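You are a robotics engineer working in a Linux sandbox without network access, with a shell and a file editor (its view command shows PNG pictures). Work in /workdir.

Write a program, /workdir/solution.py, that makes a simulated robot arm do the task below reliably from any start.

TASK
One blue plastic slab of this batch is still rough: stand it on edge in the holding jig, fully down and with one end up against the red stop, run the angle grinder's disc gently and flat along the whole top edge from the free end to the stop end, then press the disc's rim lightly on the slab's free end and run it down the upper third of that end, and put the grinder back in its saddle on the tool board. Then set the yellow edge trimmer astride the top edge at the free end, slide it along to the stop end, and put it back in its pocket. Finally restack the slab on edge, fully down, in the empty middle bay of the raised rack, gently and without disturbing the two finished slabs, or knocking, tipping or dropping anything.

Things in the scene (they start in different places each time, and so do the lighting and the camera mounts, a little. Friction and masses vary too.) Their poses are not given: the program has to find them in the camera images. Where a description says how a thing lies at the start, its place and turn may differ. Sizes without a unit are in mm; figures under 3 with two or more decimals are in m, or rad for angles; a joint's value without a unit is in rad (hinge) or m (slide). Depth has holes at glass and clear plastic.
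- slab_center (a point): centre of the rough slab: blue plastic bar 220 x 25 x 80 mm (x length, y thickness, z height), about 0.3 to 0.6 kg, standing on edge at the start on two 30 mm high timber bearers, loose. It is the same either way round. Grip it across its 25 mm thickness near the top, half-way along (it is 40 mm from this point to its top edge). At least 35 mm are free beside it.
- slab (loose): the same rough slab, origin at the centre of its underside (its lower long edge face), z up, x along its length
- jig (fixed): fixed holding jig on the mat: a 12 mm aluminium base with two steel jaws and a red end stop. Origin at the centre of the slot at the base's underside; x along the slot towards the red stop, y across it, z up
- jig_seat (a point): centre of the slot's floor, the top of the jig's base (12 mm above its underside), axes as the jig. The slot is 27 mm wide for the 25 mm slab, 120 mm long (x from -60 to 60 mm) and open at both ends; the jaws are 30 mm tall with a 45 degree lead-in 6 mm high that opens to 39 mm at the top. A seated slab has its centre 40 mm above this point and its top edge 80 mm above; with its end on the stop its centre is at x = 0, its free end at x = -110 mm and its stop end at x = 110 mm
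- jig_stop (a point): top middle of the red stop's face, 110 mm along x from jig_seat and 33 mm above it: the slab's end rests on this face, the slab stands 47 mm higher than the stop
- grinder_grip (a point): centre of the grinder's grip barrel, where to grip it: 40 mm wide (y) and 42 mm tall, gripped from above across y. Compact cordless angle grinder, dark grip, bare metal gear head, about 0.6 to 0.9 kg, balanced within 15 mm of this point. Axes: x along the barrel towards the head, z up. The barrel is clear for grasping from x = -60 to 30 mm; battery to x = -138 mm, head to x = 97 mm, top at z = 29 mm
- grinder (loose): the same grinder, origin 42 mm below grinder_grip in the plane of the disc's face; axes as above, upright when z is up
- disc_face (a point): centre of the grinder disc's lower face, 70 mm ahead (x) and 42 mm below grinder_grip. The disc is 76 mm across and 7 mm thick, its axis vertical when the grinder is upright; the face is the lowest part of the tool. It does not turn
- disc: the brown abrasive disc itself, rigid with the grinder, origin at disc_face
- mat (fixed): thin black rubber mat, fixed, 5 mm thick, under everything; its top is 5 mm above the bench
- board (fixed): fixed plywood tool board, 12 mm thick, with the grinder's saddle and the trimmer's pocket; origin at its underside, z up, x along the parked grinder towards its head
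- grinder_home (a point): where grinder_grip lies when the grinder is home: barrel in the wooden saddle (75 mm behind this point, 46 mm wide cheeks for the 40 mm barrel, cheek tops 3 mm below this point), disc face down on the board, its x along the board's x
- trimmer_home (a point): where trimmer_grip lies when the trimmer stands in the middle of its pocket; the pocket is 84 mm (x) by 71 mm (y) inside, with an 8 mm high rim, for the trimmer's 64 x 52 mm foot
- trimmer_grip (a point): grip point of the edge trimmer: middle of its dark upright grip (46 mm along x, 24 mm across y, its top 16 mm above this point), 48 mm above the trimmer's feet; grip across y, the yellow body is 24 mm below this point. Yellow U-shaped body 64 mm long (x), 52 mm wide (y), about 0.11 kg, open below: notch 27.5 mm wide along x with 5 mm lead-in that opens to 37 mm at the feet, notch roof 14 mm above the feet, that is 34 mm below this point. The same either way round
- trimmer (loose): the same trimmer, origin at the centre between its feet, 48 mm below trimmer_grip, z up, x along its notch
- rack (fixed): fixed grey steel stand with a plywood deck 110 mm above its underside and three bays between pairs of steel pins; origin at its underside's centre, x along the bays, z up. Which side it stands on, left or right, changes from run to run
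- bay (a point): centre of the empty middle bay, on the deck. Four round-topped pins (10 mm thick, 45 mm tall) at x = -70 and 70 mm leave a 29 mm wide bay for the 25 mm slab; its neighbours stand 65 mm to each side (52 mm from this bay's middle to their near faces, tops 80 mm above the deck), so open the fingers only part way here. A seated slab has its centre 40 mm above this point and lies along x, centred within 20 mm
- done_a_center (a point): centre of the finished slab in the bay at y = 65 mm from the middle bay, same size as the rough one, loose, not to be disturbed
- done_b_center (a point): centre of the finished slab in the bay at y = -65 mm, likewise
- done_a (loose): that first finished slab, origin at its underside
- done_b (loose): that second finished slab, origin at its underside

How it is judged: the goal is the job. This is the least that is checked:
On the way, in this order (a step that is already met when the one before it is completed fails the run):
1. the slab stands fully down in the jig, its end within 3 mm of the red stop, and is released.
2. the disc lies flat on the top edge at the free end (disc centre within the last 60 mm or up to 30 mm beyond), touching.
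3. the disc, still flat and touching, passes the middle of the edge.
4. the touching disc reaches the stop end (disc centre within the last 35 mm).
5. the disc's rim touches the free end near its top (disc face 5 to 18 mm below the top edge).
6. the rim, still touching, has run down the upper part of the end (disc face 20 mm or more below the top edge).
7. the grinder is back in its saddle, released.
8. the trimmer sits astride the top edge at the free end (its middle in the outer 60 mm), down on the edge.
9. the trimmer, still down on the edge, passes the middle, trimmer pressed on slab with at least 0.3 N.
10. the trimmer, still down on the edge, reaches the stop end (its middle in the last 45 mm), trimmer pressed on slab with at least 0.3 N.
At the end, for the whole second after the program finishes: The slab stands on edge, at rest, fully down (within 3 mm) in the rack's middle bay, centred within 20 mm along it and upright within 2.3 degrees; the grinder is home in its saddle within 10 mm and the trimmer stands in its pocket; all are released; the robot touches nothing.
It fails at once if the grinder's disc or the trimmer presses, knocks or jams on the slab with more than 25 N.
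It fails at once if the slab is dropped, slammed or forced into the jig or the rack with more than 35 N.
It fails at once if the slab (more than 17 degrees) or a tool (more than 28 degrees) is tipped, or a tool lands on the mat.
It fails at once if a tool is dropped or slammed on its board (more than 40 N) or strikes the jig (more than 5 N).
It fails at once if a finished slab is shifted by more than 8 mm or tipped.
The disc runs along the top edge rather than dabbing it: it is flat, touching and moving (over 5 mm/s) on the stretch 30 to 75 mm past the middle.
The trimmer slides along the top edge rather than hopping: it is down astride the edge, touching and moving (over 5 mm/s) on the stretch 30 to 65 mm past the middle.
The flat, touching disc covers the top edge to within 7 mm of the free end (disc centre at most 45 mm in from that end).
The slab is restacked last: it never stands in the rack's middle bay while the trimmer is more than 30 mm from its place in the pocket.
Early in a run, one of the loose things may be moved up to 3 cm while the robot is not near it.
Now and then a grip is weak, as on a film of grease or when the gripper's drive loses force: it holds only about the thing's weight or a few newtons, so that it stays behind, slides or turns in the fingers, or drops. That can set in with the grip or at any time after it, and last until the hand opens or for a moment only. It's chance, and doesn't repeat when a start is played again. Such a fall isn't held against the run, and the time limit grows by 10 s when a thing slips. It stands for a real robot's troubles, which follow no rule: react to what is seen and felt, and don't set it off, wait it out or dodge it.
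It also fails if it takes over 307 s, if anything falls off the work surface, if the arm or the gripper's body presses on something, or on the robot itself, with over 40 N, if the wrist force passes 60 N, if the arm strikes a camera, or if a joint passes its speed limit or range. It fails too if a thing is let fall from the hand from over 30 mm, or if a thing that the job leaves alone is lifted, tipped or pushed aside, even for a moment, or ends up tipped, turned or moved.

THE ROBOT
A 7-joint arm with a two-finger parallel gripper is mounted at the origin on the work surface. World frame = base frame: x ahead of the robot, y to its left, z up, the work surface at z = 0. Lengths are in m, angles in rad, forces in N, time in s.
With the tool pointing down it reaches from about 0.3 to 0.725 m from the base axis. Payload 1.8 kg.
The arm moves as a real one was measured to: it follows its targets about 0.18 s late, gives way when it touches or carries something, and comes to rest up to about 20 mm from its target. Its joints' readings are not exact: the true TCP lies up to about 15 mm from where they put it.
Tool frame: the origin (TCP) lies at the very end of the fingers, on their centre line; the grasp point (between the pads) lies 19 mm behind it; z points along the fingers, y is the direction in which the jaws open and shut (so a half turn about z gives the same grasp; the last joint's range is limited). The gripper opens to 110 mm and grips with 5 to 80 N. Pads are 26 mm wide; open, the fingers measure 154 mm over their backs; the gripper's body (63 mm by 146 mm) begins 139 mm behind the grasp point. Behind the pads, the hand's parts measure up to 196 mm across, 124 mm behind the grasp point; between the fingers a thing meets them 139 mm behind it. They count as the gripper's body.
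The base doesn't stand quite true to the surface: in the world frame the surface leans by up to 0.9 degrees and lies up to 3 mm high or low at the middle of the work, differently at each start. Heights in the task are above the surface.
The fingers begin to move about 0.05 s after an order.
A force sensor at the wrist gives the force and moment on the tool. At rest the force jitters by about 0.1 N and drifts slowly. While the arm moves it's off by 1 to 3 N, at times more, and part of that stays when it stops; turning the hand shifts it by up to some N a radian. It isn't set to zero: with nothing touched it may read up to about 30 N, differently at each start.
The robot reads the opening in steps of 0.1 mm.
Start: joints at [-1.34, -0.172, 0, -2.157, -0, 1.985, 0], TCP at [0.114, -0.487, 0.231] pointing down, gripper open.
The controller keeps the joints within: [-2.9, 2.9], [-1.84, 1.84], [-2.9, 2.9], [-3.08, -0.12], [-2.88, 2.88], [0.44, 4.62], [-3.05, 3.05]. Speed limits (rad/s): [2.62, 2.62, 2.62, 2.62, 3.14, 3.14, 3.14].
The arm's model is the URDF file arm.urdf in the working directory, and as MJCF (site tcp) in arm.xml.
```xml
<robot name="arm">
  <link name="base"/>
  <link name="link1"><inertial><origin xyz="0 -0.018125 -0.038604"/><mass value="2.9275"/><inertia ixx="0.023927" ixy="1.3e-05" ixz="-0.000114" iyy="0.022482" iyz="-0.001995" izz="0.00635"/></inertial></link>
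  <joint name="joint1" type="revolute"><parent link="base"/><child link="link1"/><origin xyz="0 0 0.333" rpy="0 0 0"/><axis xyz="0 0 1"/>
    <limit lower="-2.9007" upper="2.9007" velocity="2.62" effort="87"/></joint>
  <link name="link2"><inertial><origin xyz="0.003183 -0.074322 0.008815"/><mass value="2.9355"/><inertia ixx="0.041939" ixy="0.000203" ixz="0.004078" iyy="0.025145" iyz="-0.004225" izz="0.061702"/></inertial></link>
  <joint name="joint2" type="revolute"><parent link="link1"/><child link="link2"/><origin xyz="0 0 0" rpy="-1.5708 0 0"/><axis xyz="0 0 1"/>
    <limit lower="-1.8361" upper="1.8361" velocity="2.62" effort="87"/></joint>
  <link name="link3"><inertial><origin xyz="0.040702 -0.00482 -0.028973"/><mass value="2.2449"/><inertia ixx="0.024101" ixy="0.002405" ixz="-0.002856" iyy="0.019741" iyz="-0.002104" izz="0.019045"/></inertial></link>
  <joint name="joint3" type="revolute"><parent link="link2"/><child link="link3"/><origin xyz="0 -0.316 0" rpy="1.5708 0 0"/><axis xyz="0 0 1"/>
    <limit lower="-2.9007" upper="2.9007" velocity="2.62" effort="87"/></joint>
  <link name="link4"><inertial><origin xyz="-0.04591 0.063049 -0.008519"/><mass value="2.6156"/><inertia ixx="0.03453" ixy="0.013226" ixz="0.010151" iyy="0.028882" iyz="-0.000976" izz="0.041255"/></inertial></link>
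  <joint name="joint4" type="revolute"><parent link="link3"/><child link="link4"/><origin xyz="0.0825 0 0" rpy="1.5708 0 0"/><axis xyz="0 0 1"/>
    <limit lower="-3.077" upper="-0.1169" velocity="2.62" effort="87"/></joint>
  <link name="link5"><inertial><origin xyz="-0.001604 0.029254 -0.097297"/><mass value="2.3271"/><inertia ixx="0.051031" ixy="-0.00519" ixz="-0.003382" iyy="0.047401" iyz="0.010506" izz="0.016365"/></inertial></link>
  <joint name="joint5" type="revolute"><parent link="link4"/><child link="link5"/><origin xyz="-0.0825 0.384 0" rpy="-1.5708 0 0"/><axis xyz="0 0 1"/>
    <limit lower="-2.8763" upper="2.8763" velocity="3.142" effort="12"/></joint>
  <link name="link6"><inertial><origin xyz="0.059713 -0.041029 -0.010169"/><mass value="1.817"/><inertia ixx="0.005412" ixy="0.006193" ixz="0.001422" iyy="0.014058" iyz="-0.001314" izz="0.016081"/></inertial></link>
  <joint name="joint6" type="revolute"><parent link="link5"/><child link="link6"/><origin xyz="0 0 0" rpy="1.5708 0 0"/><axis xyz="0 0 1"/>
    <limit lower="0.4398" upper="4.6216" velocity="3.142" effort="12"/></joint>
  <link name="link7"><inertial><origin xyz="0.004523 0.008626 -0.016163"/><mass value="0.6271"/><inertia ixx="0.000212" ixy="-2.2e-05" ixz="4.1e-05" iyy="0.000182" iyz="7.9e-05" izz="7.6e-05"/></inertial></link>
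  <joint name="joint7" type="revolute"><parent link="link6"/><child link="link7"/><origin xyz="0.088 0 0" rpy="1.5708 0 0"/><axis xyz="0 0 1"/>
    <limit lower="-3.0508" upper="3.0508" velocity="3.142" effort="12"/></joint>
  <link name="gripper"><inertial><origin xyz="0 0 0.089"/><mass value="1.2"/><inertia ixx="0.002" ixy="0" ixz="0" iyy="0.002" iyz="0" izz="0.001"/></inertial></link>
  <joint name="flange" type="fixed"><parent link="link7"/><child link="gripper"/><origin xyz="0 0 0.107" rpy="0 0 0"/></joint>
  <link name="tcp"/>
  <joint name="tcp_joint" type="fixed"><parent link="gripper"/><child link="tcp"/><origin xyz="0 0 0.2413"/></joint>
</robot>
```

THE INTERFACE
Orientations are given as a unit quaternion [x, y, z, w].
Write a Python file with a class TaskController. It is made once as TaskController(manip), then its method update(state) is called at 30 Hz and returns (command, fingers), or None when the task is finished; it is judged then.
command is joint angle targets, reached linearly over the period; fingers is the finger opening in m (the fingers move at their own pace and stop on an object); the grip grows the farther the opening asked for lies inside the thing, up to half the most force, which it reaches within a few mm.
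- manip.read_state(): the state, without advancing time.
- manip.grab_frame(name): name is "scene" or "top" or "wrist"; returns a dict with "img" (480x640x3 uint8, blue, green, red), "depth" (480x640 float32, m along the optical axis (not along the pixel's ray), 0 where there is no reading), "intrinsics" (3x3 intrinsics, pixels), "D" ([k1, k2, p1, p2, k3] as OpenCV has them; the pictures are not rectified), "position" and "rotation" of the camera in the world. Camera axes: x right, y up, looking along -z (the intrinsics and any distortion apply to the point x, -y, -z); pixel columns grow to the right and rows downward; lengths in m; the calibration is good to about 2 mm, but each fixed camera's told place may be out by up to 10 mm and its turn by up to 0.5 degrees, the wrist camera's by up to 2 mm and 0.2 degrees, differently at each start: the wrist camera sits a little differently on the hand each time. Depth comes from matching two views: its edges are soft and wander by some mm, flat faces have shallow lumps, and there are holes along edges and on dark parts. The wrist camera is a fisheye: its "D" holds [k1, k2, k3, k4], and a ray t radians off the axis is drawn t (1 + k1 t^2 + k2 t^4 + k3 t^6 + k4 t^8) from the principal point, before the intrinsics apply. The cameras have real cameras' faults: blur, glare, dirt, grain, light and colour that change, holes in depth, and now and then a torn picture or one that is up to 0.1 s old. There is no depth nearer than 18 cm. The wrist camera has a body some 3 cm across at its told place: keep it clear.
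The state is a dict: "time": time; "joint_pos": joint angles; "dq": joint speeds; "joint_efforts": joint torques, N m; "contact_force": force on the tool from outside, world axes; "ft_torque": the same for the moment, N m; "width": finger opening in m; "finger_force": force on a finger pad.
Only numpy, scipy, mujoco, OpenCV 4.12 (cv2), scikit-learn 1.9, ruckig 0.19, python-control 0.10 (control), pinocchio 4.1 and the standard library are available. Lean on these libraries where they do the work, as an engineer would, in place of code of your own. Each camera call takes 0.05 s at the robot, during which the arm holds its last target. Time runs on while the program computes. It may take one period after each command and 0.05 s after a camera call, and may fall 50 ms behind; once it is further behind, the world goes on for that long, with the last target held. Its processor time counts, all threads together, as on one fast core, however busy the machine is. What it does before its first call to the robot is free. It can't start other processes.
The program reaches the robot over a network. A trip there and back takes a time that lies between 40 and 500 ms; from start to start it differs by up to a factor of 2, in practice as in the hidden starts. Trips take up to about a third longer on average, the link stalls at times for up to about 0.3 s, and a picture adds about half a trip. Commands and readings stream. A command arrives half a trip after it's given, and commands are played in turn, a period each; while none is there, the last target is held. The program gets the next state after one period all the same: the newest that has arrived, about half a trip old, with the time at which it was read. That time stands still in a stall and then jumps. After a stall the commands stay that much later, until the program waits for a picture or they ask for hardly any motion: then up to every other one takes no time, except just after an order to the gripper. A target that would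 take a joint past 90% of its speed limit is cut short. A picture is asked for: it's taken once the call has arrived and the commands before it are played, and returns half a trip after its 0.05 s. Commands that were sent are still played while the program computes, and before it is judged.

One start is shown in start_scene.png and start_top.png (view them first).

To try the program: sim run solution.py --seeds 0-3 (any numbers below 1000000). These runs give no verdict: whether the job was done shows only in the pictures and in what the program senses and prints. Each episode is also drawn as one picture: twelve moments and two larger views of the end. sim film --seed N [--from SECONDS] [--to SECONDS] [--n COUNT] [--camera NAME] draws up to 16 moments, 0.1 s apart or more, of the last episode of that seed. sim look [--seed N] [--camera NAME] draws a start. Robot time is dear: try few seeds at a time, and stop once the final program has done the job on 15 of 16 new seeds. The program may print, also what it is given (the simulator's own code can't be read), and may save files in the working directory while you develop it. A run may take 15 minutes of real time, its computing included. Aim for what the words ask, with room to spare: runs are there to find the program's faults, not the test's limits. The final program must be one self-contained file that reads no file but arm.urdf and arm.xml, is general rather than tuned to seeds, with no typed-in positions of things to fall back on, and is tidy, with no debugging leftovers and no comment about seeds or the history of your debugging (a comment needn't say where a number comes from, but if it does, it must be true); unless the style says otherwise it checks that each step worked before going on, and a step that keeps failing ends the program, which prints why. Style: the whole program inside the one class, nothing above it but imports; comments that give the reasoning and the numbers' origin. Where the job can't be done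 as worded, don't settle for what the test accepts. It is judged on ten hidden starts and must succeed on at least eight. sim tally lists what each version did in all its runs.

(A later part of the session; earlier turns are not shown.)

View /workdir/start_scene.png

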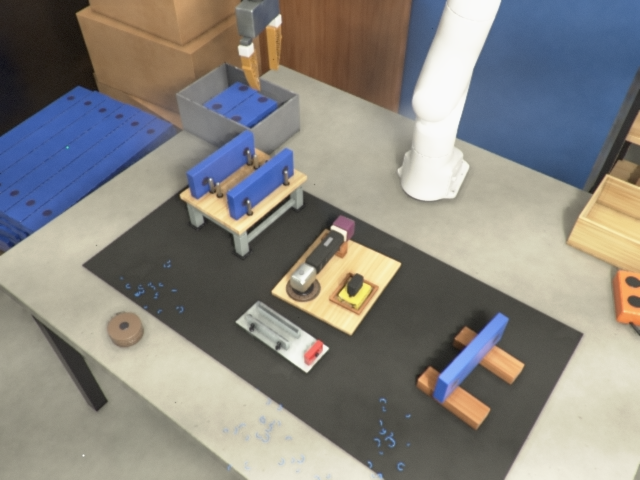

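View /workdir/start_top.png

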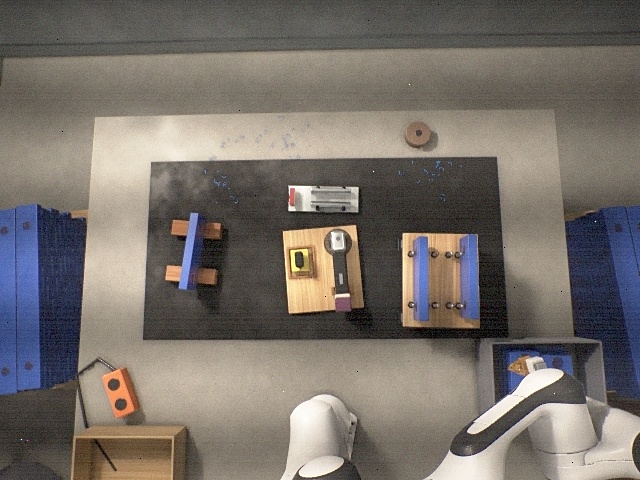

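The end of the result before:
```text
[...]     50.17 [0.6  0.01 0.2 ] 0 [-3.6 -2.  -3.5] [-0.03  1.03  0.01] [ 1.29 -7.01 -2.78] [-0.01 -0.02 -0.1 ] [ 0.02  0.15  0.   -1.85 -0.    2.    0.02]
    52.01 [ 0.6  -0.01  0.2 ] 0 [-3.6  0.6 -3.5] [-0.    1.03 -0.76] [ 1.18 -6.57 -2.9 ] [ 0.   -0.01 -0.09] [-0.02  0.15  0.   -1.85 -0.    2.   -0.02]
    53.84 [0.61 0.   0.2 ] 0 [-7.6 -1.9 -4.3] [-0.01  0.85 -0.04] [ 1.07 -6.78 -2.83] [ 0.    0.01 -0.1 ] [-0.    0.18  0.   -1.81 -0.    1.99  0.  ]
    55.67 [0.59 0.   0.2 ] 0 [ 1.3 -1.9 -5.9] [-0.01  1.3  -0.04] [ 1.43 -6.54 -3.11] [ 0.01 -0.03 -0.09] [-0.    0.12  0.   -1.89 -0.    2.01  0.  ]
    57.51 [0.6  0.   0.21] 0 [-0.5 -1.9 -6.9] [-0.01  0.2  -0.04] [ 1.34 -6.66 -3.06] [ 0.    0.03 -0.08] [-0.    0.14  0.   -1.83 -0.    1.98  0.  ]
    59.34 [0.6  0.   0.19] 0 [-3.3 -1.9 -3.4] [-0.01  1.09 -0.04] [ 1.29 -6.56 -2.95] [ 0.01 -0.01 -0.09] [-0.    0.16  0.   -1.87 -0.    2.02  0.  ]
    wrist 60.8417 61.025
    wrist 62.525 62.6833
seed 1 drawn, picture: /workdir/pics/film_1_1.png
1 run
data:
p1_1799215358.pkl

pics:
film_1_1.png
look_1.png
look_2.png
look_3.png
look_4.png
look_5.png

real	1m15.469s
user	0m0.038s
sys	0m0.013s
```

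```bash
cd /workdir; cat > dev/u.py <<'E'
import numpy as np, mujoco, pickle, cv2, glob
from scipy.spatial.transform import Rotation as Rot
np.set_printoptions(precision=4,suppress=True,linewidth=170)
M=mujoco.MjModel.from_xml_path('/workdir/arm.xml'); D=mujoco.MjData(M)
def fk(q):
    D.qpos[:]=q; mujoco.mj_kinematics(M,D); mujoco.mj_comPos(M,D)
    return D.site_xpos[0].copy(), D.site_xmat[0].reshape(3,3).copy()
def plot(series,fn,W=1500,H=220):
    # series: list of (title,t,[ys])
    out=[]
    for title,t,ys in series:
        im=np.full((H,W,3),255,np.uint8); lo=min(np.nanmin(y) for y in ys); hi=max(np.nanmax(y) for y in ys)+1e-9
        for k in np.linspace(0,1,5):
            yy=int(H-15-k*(H-30)); cv2.line(im,(60,yy),(W,yy),(220,220,220)); cv2.putText(im,'%.4g'%(lo+k*(hi-lo)),(0,yy+4),0,.38,(0,0,0))
        for k in np.linspace(0,1,13):
            xx=int(60+k*(W-70)); cv2.line(im,(xx,0),(xx,H),(220,220,220)); cv2.putText(im,'%.1f'%(t[0]+k*(t[-1]-t[0])),(xx-10,H-2),0,.38,(0,0,0))
        for y,c in zip(ys,[(0,0,220),(0,150,0),(220,0,0),(0,0,0),(200,0,200),(0,180,200),(200,180,0)]):
            cv2.polylines(im,[np.c_[60+(np.array(t)-t[0])/(t[-1]-t[0])*(W-70),H-15-(np.array(y)-lo)/(hi-lo)*(H-30)].astype(np.int32)],False,c,1,cv2.LINE_AA)
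        cv2.putText(im,title,(70,14),0,.5,(0,0,0)); out.append(im)
    cv2.imwrite(fn,np.vstack(out))
E
cat > dev/a1.py <<'E'
from u import *
log,fr=pickle.load(open(glob.glob('data/p1*')[0],'rb'))
for f in fr[:4]: print(f['name'],f['intrinsics'],f['D'],f['position'],f['rotation'],f.keys())
W=[f for f in fr if f['name']=='wrist']
for f in W:
    p,R=fk(f['st']['joint_pos']); Rc=np.array(f['rotation']); 
    if Rc.size==4: Rc=Rot.from_quat(Rc).as_matrix()
    print(R.T@(f['position']-p)*1e3,Rot.from_matrix(R.T@Rc).as_euler('xyz',degrees=True),f['st']['width'])
def dv(f,lo,hi): 
    a=cv2.applyColorMap(np.clip((f['depth']-lo)/(hi-lo)*255,0,255).astype(np.uint8),cv2.COLORMAP_TURBO); a[f['depth']==0]=0; return a
cv2.imwrite('m.png',np.vstack([np.hstack([W[i]['img'],W[i+1]['img'],dv(W[i+1],.15,.5)]) for i in (1,3,5)]))
cv2.imwrite('m2.png',np.vstack([np.hstack([fr[0]['img'],dv(fr[0],1.,1.6)]),np.hstack([fr[2]['img'],dv(fr[2],.7,1.7)]),np.hstack([W[-1]['img'],W[-2]['img']])]))
t=np.array([l[0]['time'] for l in log]); q=np.array([l[0]['joint_pos'] for l in log]); c=np.array([l[1] for l in log]); F=np.array([l[0]['contact_force'] for l in log]); tau=np.array([l[0]['joint_efforts'] for l in log])
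plot([(f'j{j+1} cmd-q mrad',t,[(c-q)[:,j].clip(-.03,.03)*1e3]) for j in (0,1,3,4,5,6)]+[('F',t,list((F-F[0]).T))],'m3.png',H=170)
print(np.unique(np.round(np.diff(t),3),return_counts=True))
E
PYTHONPATH=dev python dev/a1.py
```

View /workdir/m.png

View /workdir/m2.png

View /workdir/m3.png

```text
Traceback (most recent call last):
  File "/workdir/dev/a1.py", line 1, in <module>
    from u import *
  File "/workdir/dev/u.py", line 1, in <module>
    import numpy as np, mujoco, pickle, cv2, glob
ModuleNotFoundError: No module named 'cv2'
```

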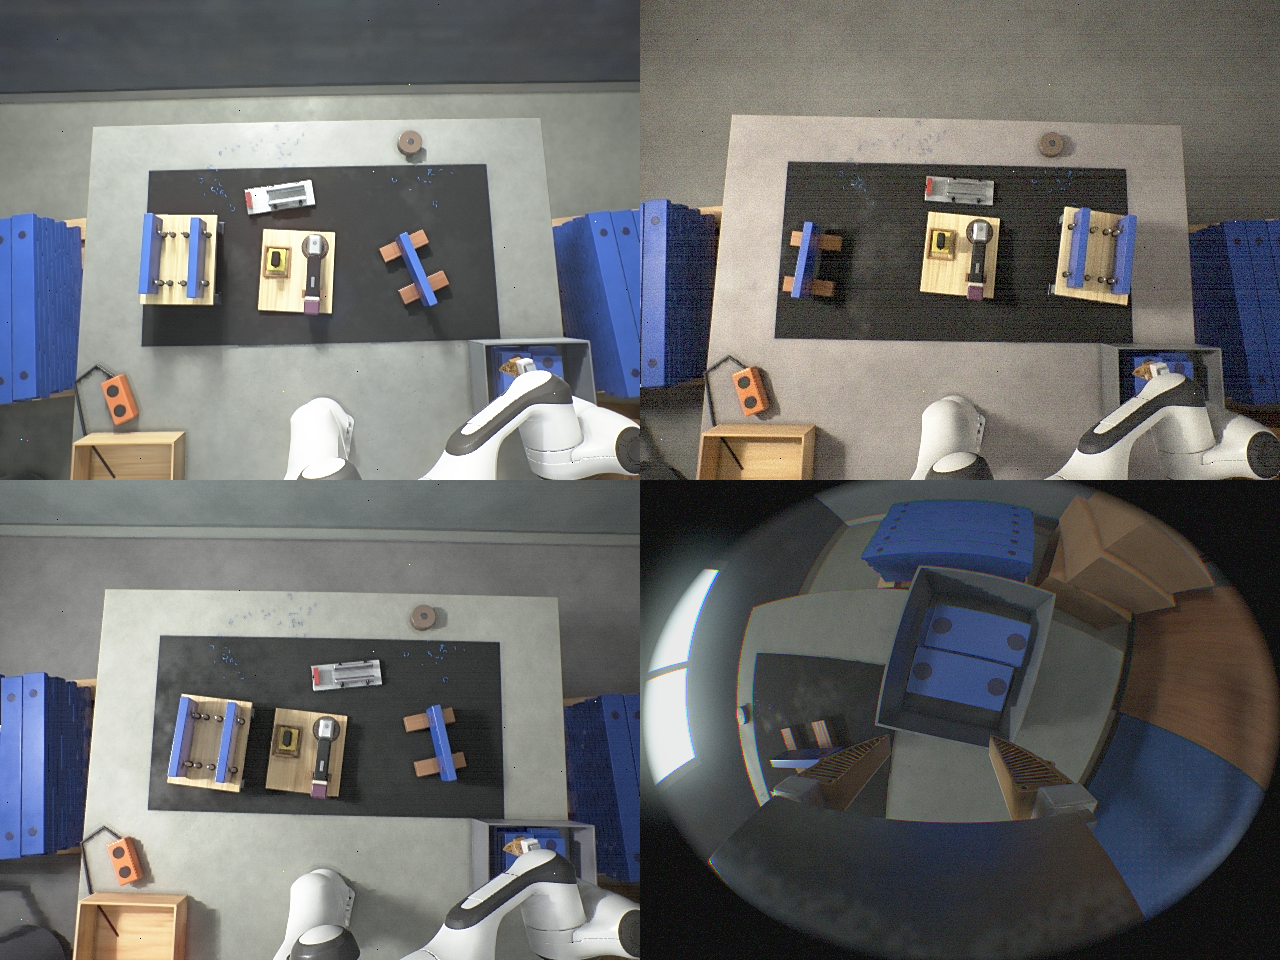

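```text
The path /workdir/m2.png does not exist. Please provide a valid path.
```

```text
The path /workdir/m3.png does not exist. Please provide a valid path.
```

```bash
cd /workdir; python dev/a1.py
```

View /workdir/m.png

View /workdir/m2.png

View /workdir/m3.png

```text
top [[432.1133   0.     324.1533]
 [  0.     431.5667 239.7867]
 [  0.       0.       1.    ]] [-0.0562  0.0644  0.0006  0.0008 -0.0208] [ 0.3511 -0.0065  1.3459] [-0.05    0.0478  0.7126 -0.6981] dict_keys(['img', 'depth', 'intrinsics', 'D', 'position', 'rotation', 'name', 'st', 't0'])
top [[432.1133   0.     324.1533]
 [  0.     431.5667 239.7867]
 [  0.       0.       1.    ]] [-0.0562  0.0644  0.0006  0.0008 -0.0208] [ 0.3511 -0.0065  1.3459] [-0.05    0.0478  0.7126 -0.6981] dict_keys(['img', 'depth', 'intrinsics', 'D', 'position', 'rotation', 'name', 'st', 't0'])
scene [[591.8667   0.     314.0333]
 [  0.     591.8667 263.1   ]
 [  0.       0.       1.    ]] [0.0107 0.     0.     0.     0.    ] [1.2034 0.4997 1.1175] [0.1564 0.3012 0.8435 0.4163] dict_keys(['img', 'depth', 'intrinsics', 'D', 'position', 'rotation', 'name', 'st', 't0'])
wrist [[217.0933   0.     319.8067]
 [  0.     193.2133 243.2667]
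 [  0.       0.       1.    ]] [-0.0148 -0.0311  0.0097 -0.001 ] [ 0.1105 -0.5704  0.4485] [ 0.0146 -0.1244  0.9855 -0.1145] dict_keys(['img', 'depth', 'intrinsics', 'D', 'position', 'rotation', 'name', 'st', 't0'])
[  79.955    22.8771 -222.0005] [166.0701   0.0158  89.9623] 0.109988
[  79.9777   22.8792 -221.8881] [166.0588   0.0158  89.962 ] 0.109988
[  79.9775   22.8848 -221.8893] [166.059    0.0158  89.9626] 0.109988
[  79.9784   22.8781 -221.8846] [166.0585   0.0157  89.9621] 0.109988
[  79.9782   22.8795 -221.8864] [166.0591   0.0156  89.9623] 0.109988
[  79.9749   22.8792 -221.8834] [166.0589   0.015   89.9628] 0.109988
[  79.9805   22.8782 -221.8934] [166.0594   0.0153  89.9625] 0.109988
[  79.9802   22.8868 -221.8887] [166.0592   0.0159  89.963 ] 0.109988
[  79.9792   22.8764 -221.8876] [166.0594   0.0156  89.9619] 0.109988
[  79.9792   22.8769 -221.8858] [166.0589   0.0159  89.9618] 0.000496
[  79.9796   22.8797 -221.8915] [166.0594   0.0161  89.9619] 0.040052000000000004
(array([0.   , 0.008, 0.025, 0.033, 0.042, 0.125, 0.158, 0.192, 0.2  , 0.208, 0.217]), array([   2,    1,  253, 1238,  254,    1,    1,    4,   11,    3,    2]))
```

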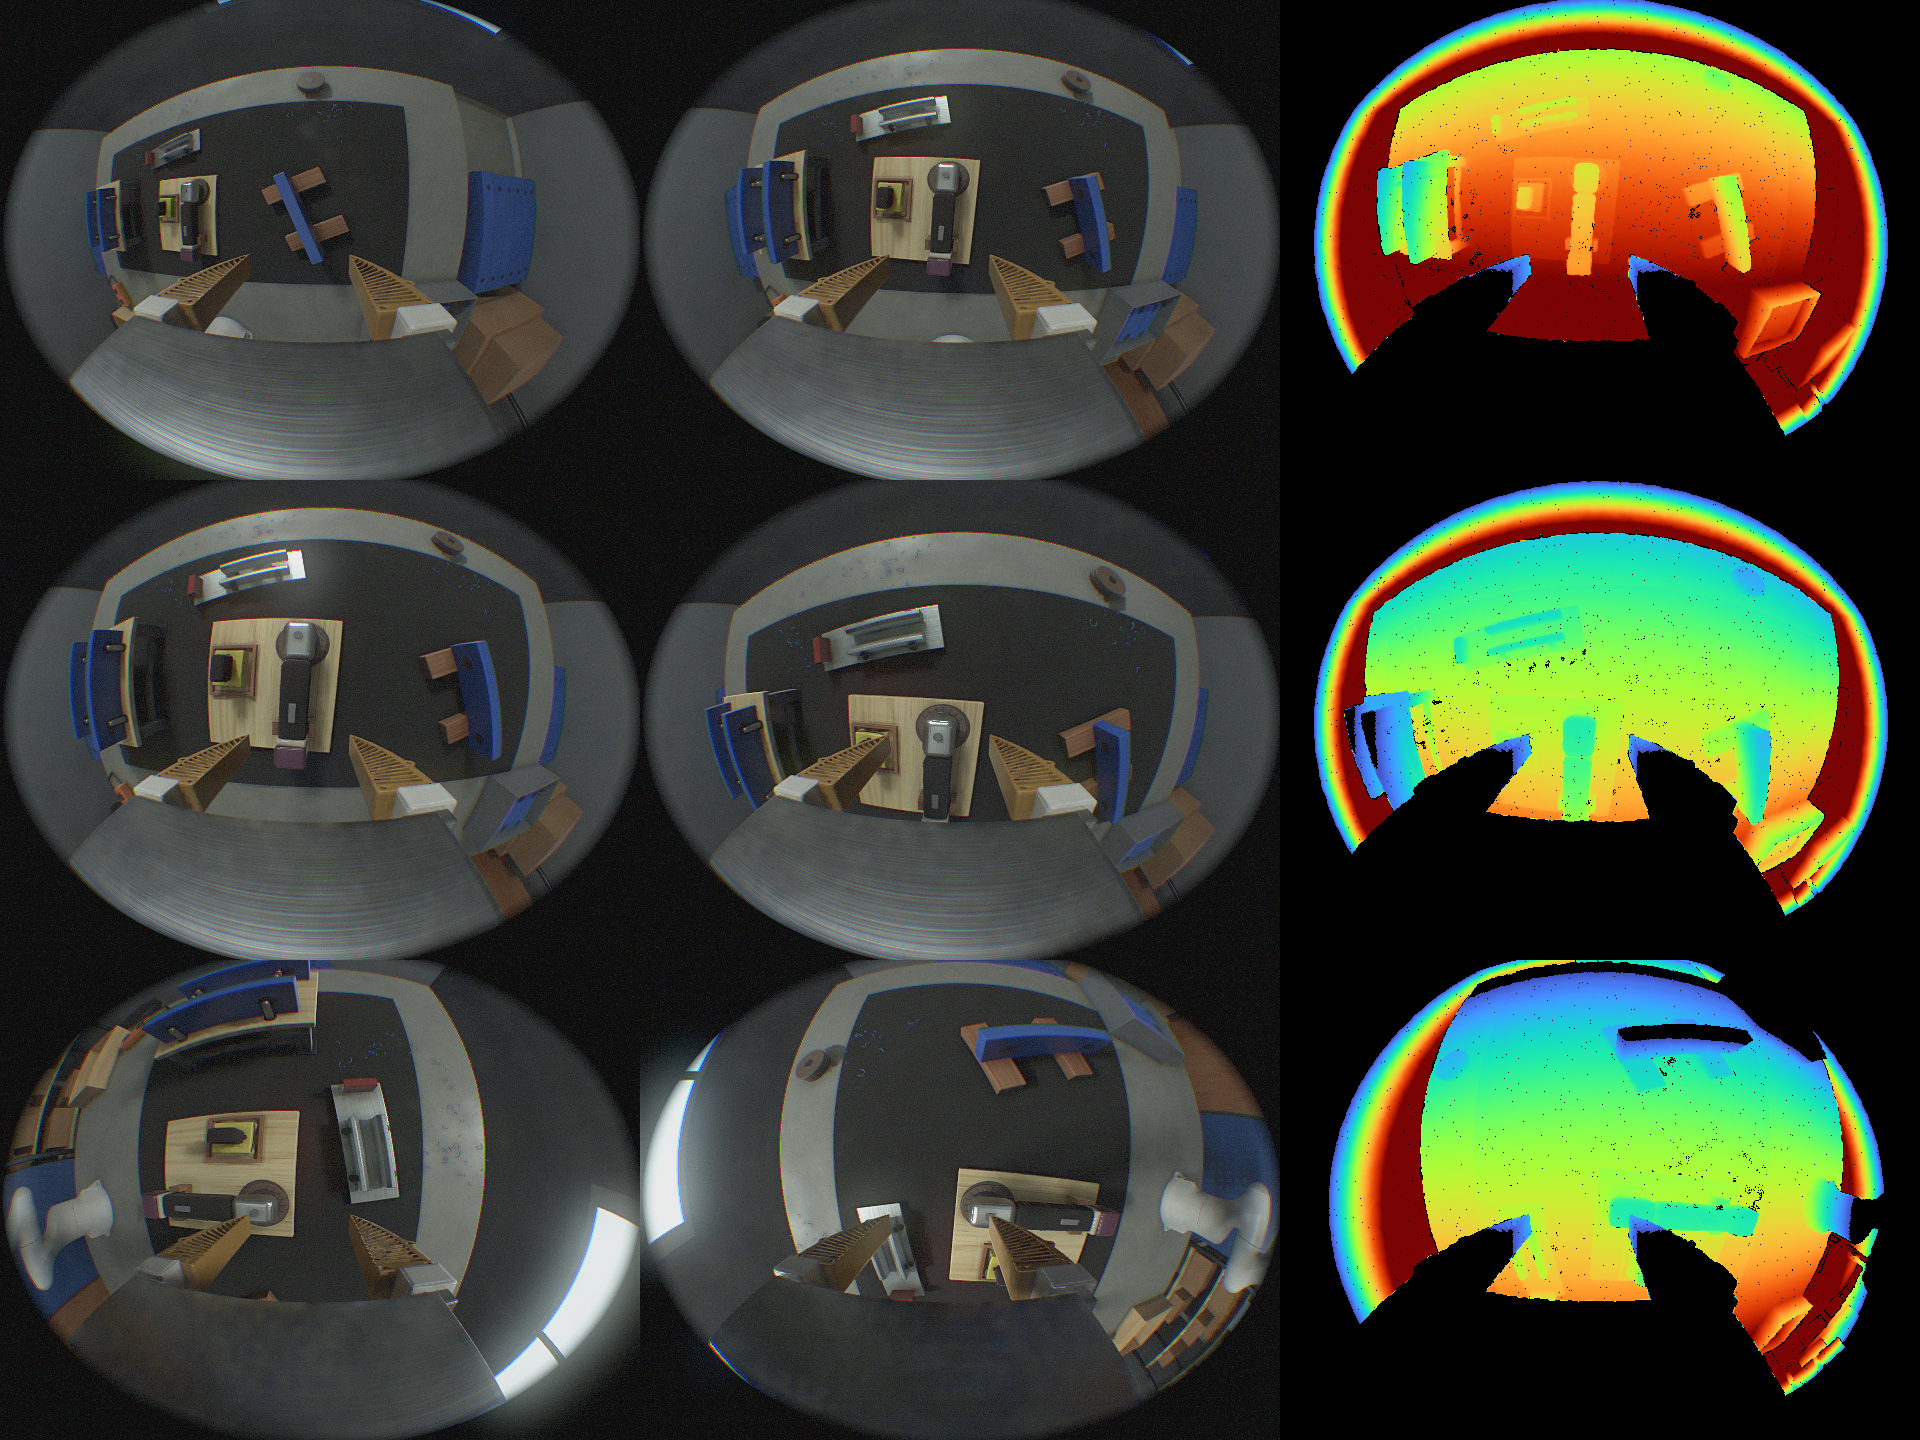

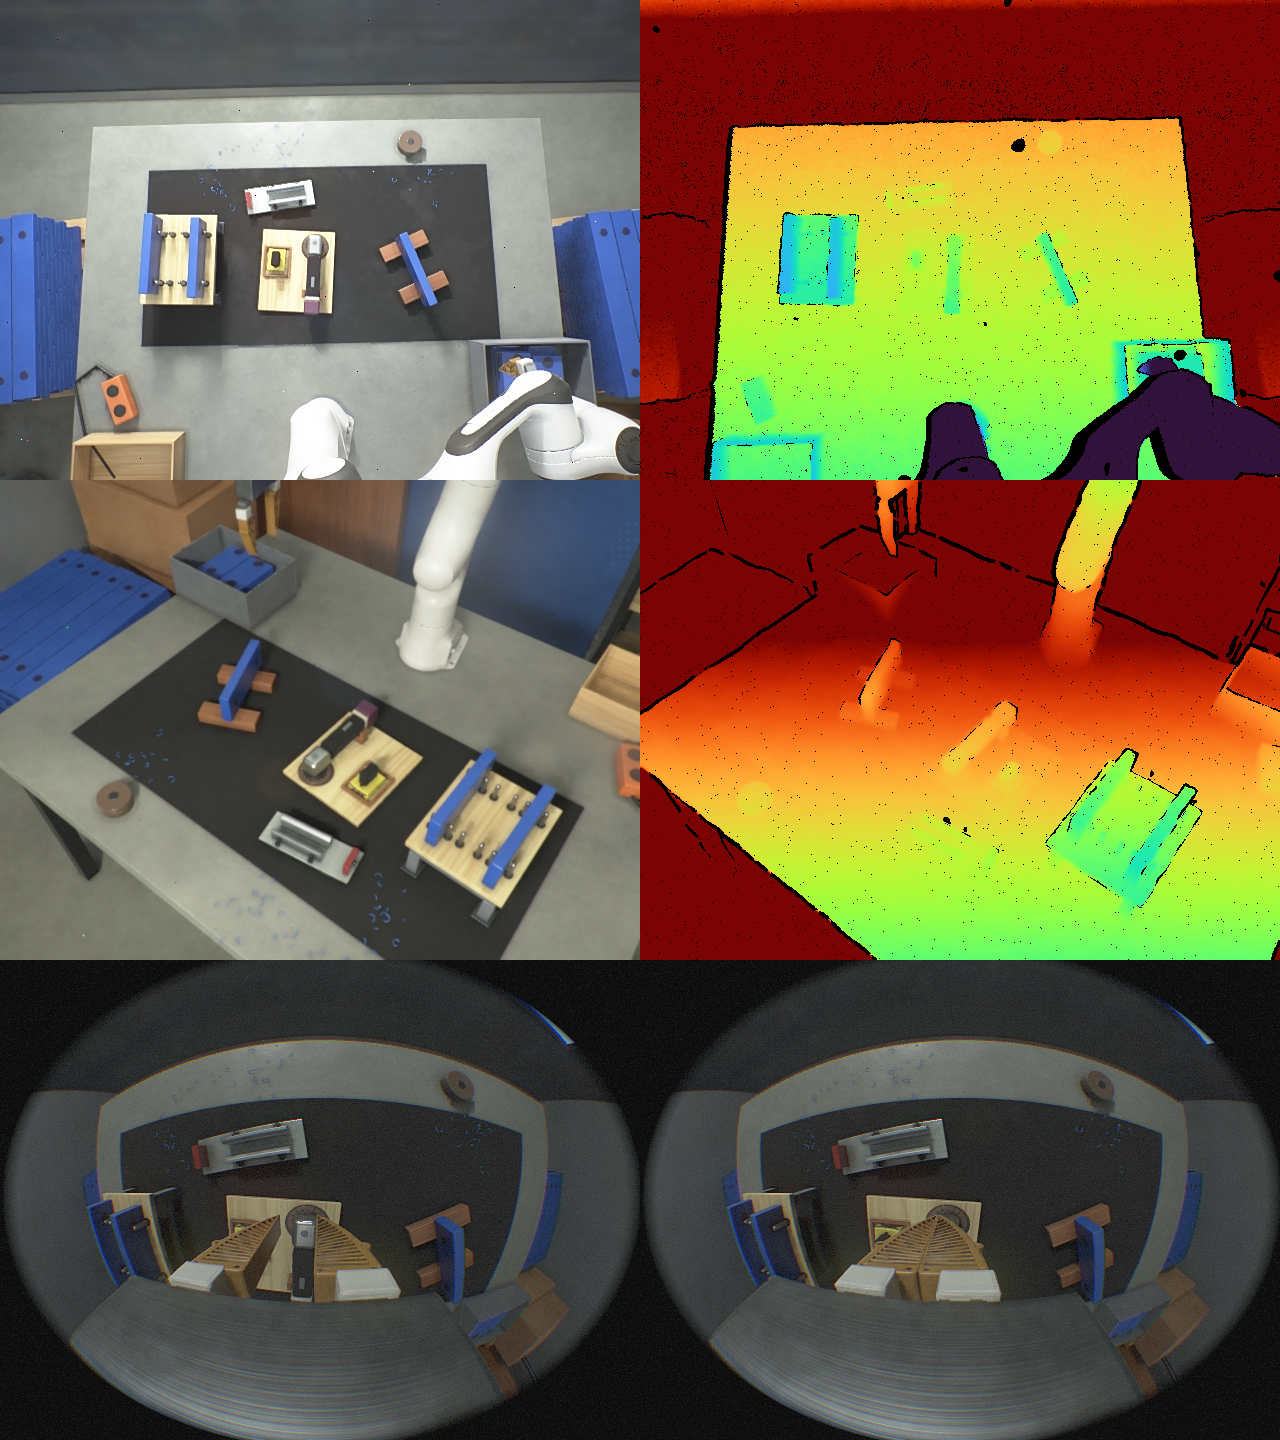

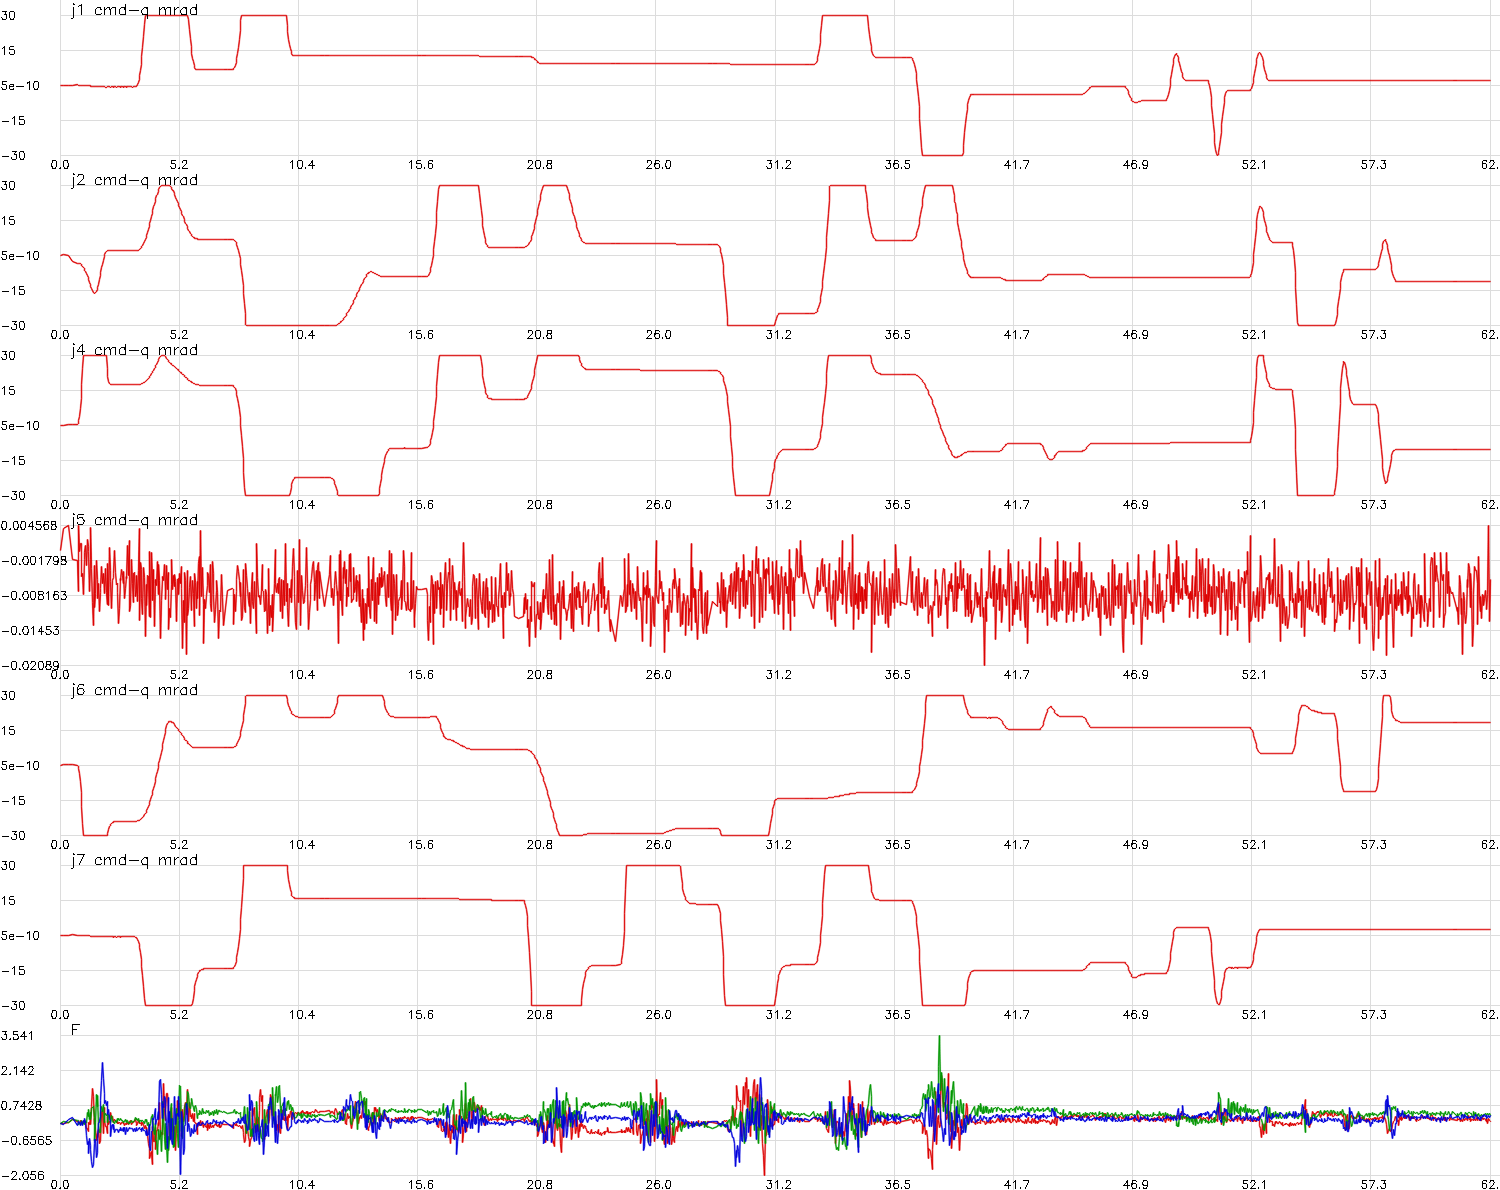

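```bash
cd /workdir; cat > dev/a2.py <<'E'
from u import *
log,fr=pickle.load(open(glob.glob('data/p1*')[0],'rb'))
t=np.array([l[0]['time'] for l in log]); q=np.array([l[0]['joint_pos'] for l in log]); c=np.array([l[1] for l in log]); dq=np.array([l[0]['dq'] for l in log]); tau=np.array([l[0]['joint_efforts'] for l in log])
G=[]
for a in q:
    D.qpos[:]=a; D.qvel[:]=0; mujoco.mj_forward(M,D); G.append(D.qfrc_bias.copy())
G=np.array(G); r=tau-G
for j in range(7):
    best=[]
    for d in np.arange(0,.35,.01):
        cd=np.interp(t-d,t,c[:,j]); 
        A=np.c_[cd-q[:,j],-dq[:,j],np.ones(len(t)),G[:,j]]
        x=np.linalg.lstsq(A,r[:,j],rcond=None)[0]; best.append((np.std(A@x-r[:,j]),d,x))
    print(j+1,min(best,key=lambda b:b[0]),r[:,j].std())
plot([(f'j{j+1} tau-g',t,[r[:,j]]) for j in (0,1,3,5,6)],'m3.png',H=170)
k=(t>50)&(t<60)
plot([(f'j{j+1}',t[k],[c[k,j],q[k,j]]) for j in (0,1,3,5,6)],'m2.png',H=200)
E
python dev/a2.py
```

View /workdir/m2.png

View /workdir/m3.png

```text
1 (np.float64(0.2575672067716158), np.float64(0.06), array([52.5731, 11.1723,  0.1559,  0.    ])) 0.5265607709417355
2 (np.float64(0.40946210093614677), np.float64(0.09), array([42.4572,  9.1524, -0.6339,  0.0065])) 0.7465620484525632
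3 (np.float64(0.3483073265281608), np.float64(0.0), array([  44.6463, -123.9999,    0.2457,    0.2278])) 0.4716096240499164
4 (np.float64(0.3041260851565466), np.float64(0.16), array([34.9173,  5.5527,  0.9942, -0.0016])) 0.683673204784566
5 (np.float64(0.11134442525397613), np.float64(0.34), array([1941.7263,    1.9538,   -0.0799,    0.2206])) 0.11219527860069362
6 (np.float64(0.1967734899495167), np.float64(0.25), array([26.8881,  0.1812,  1.9833, -0.6582])) 0.5666858820076726
7 (np.float64(0.1240087824910381), np.float64(0.18), array([18.1827,  2.3769, -0.0446, 46.7413])) 0.27503821994815947
```

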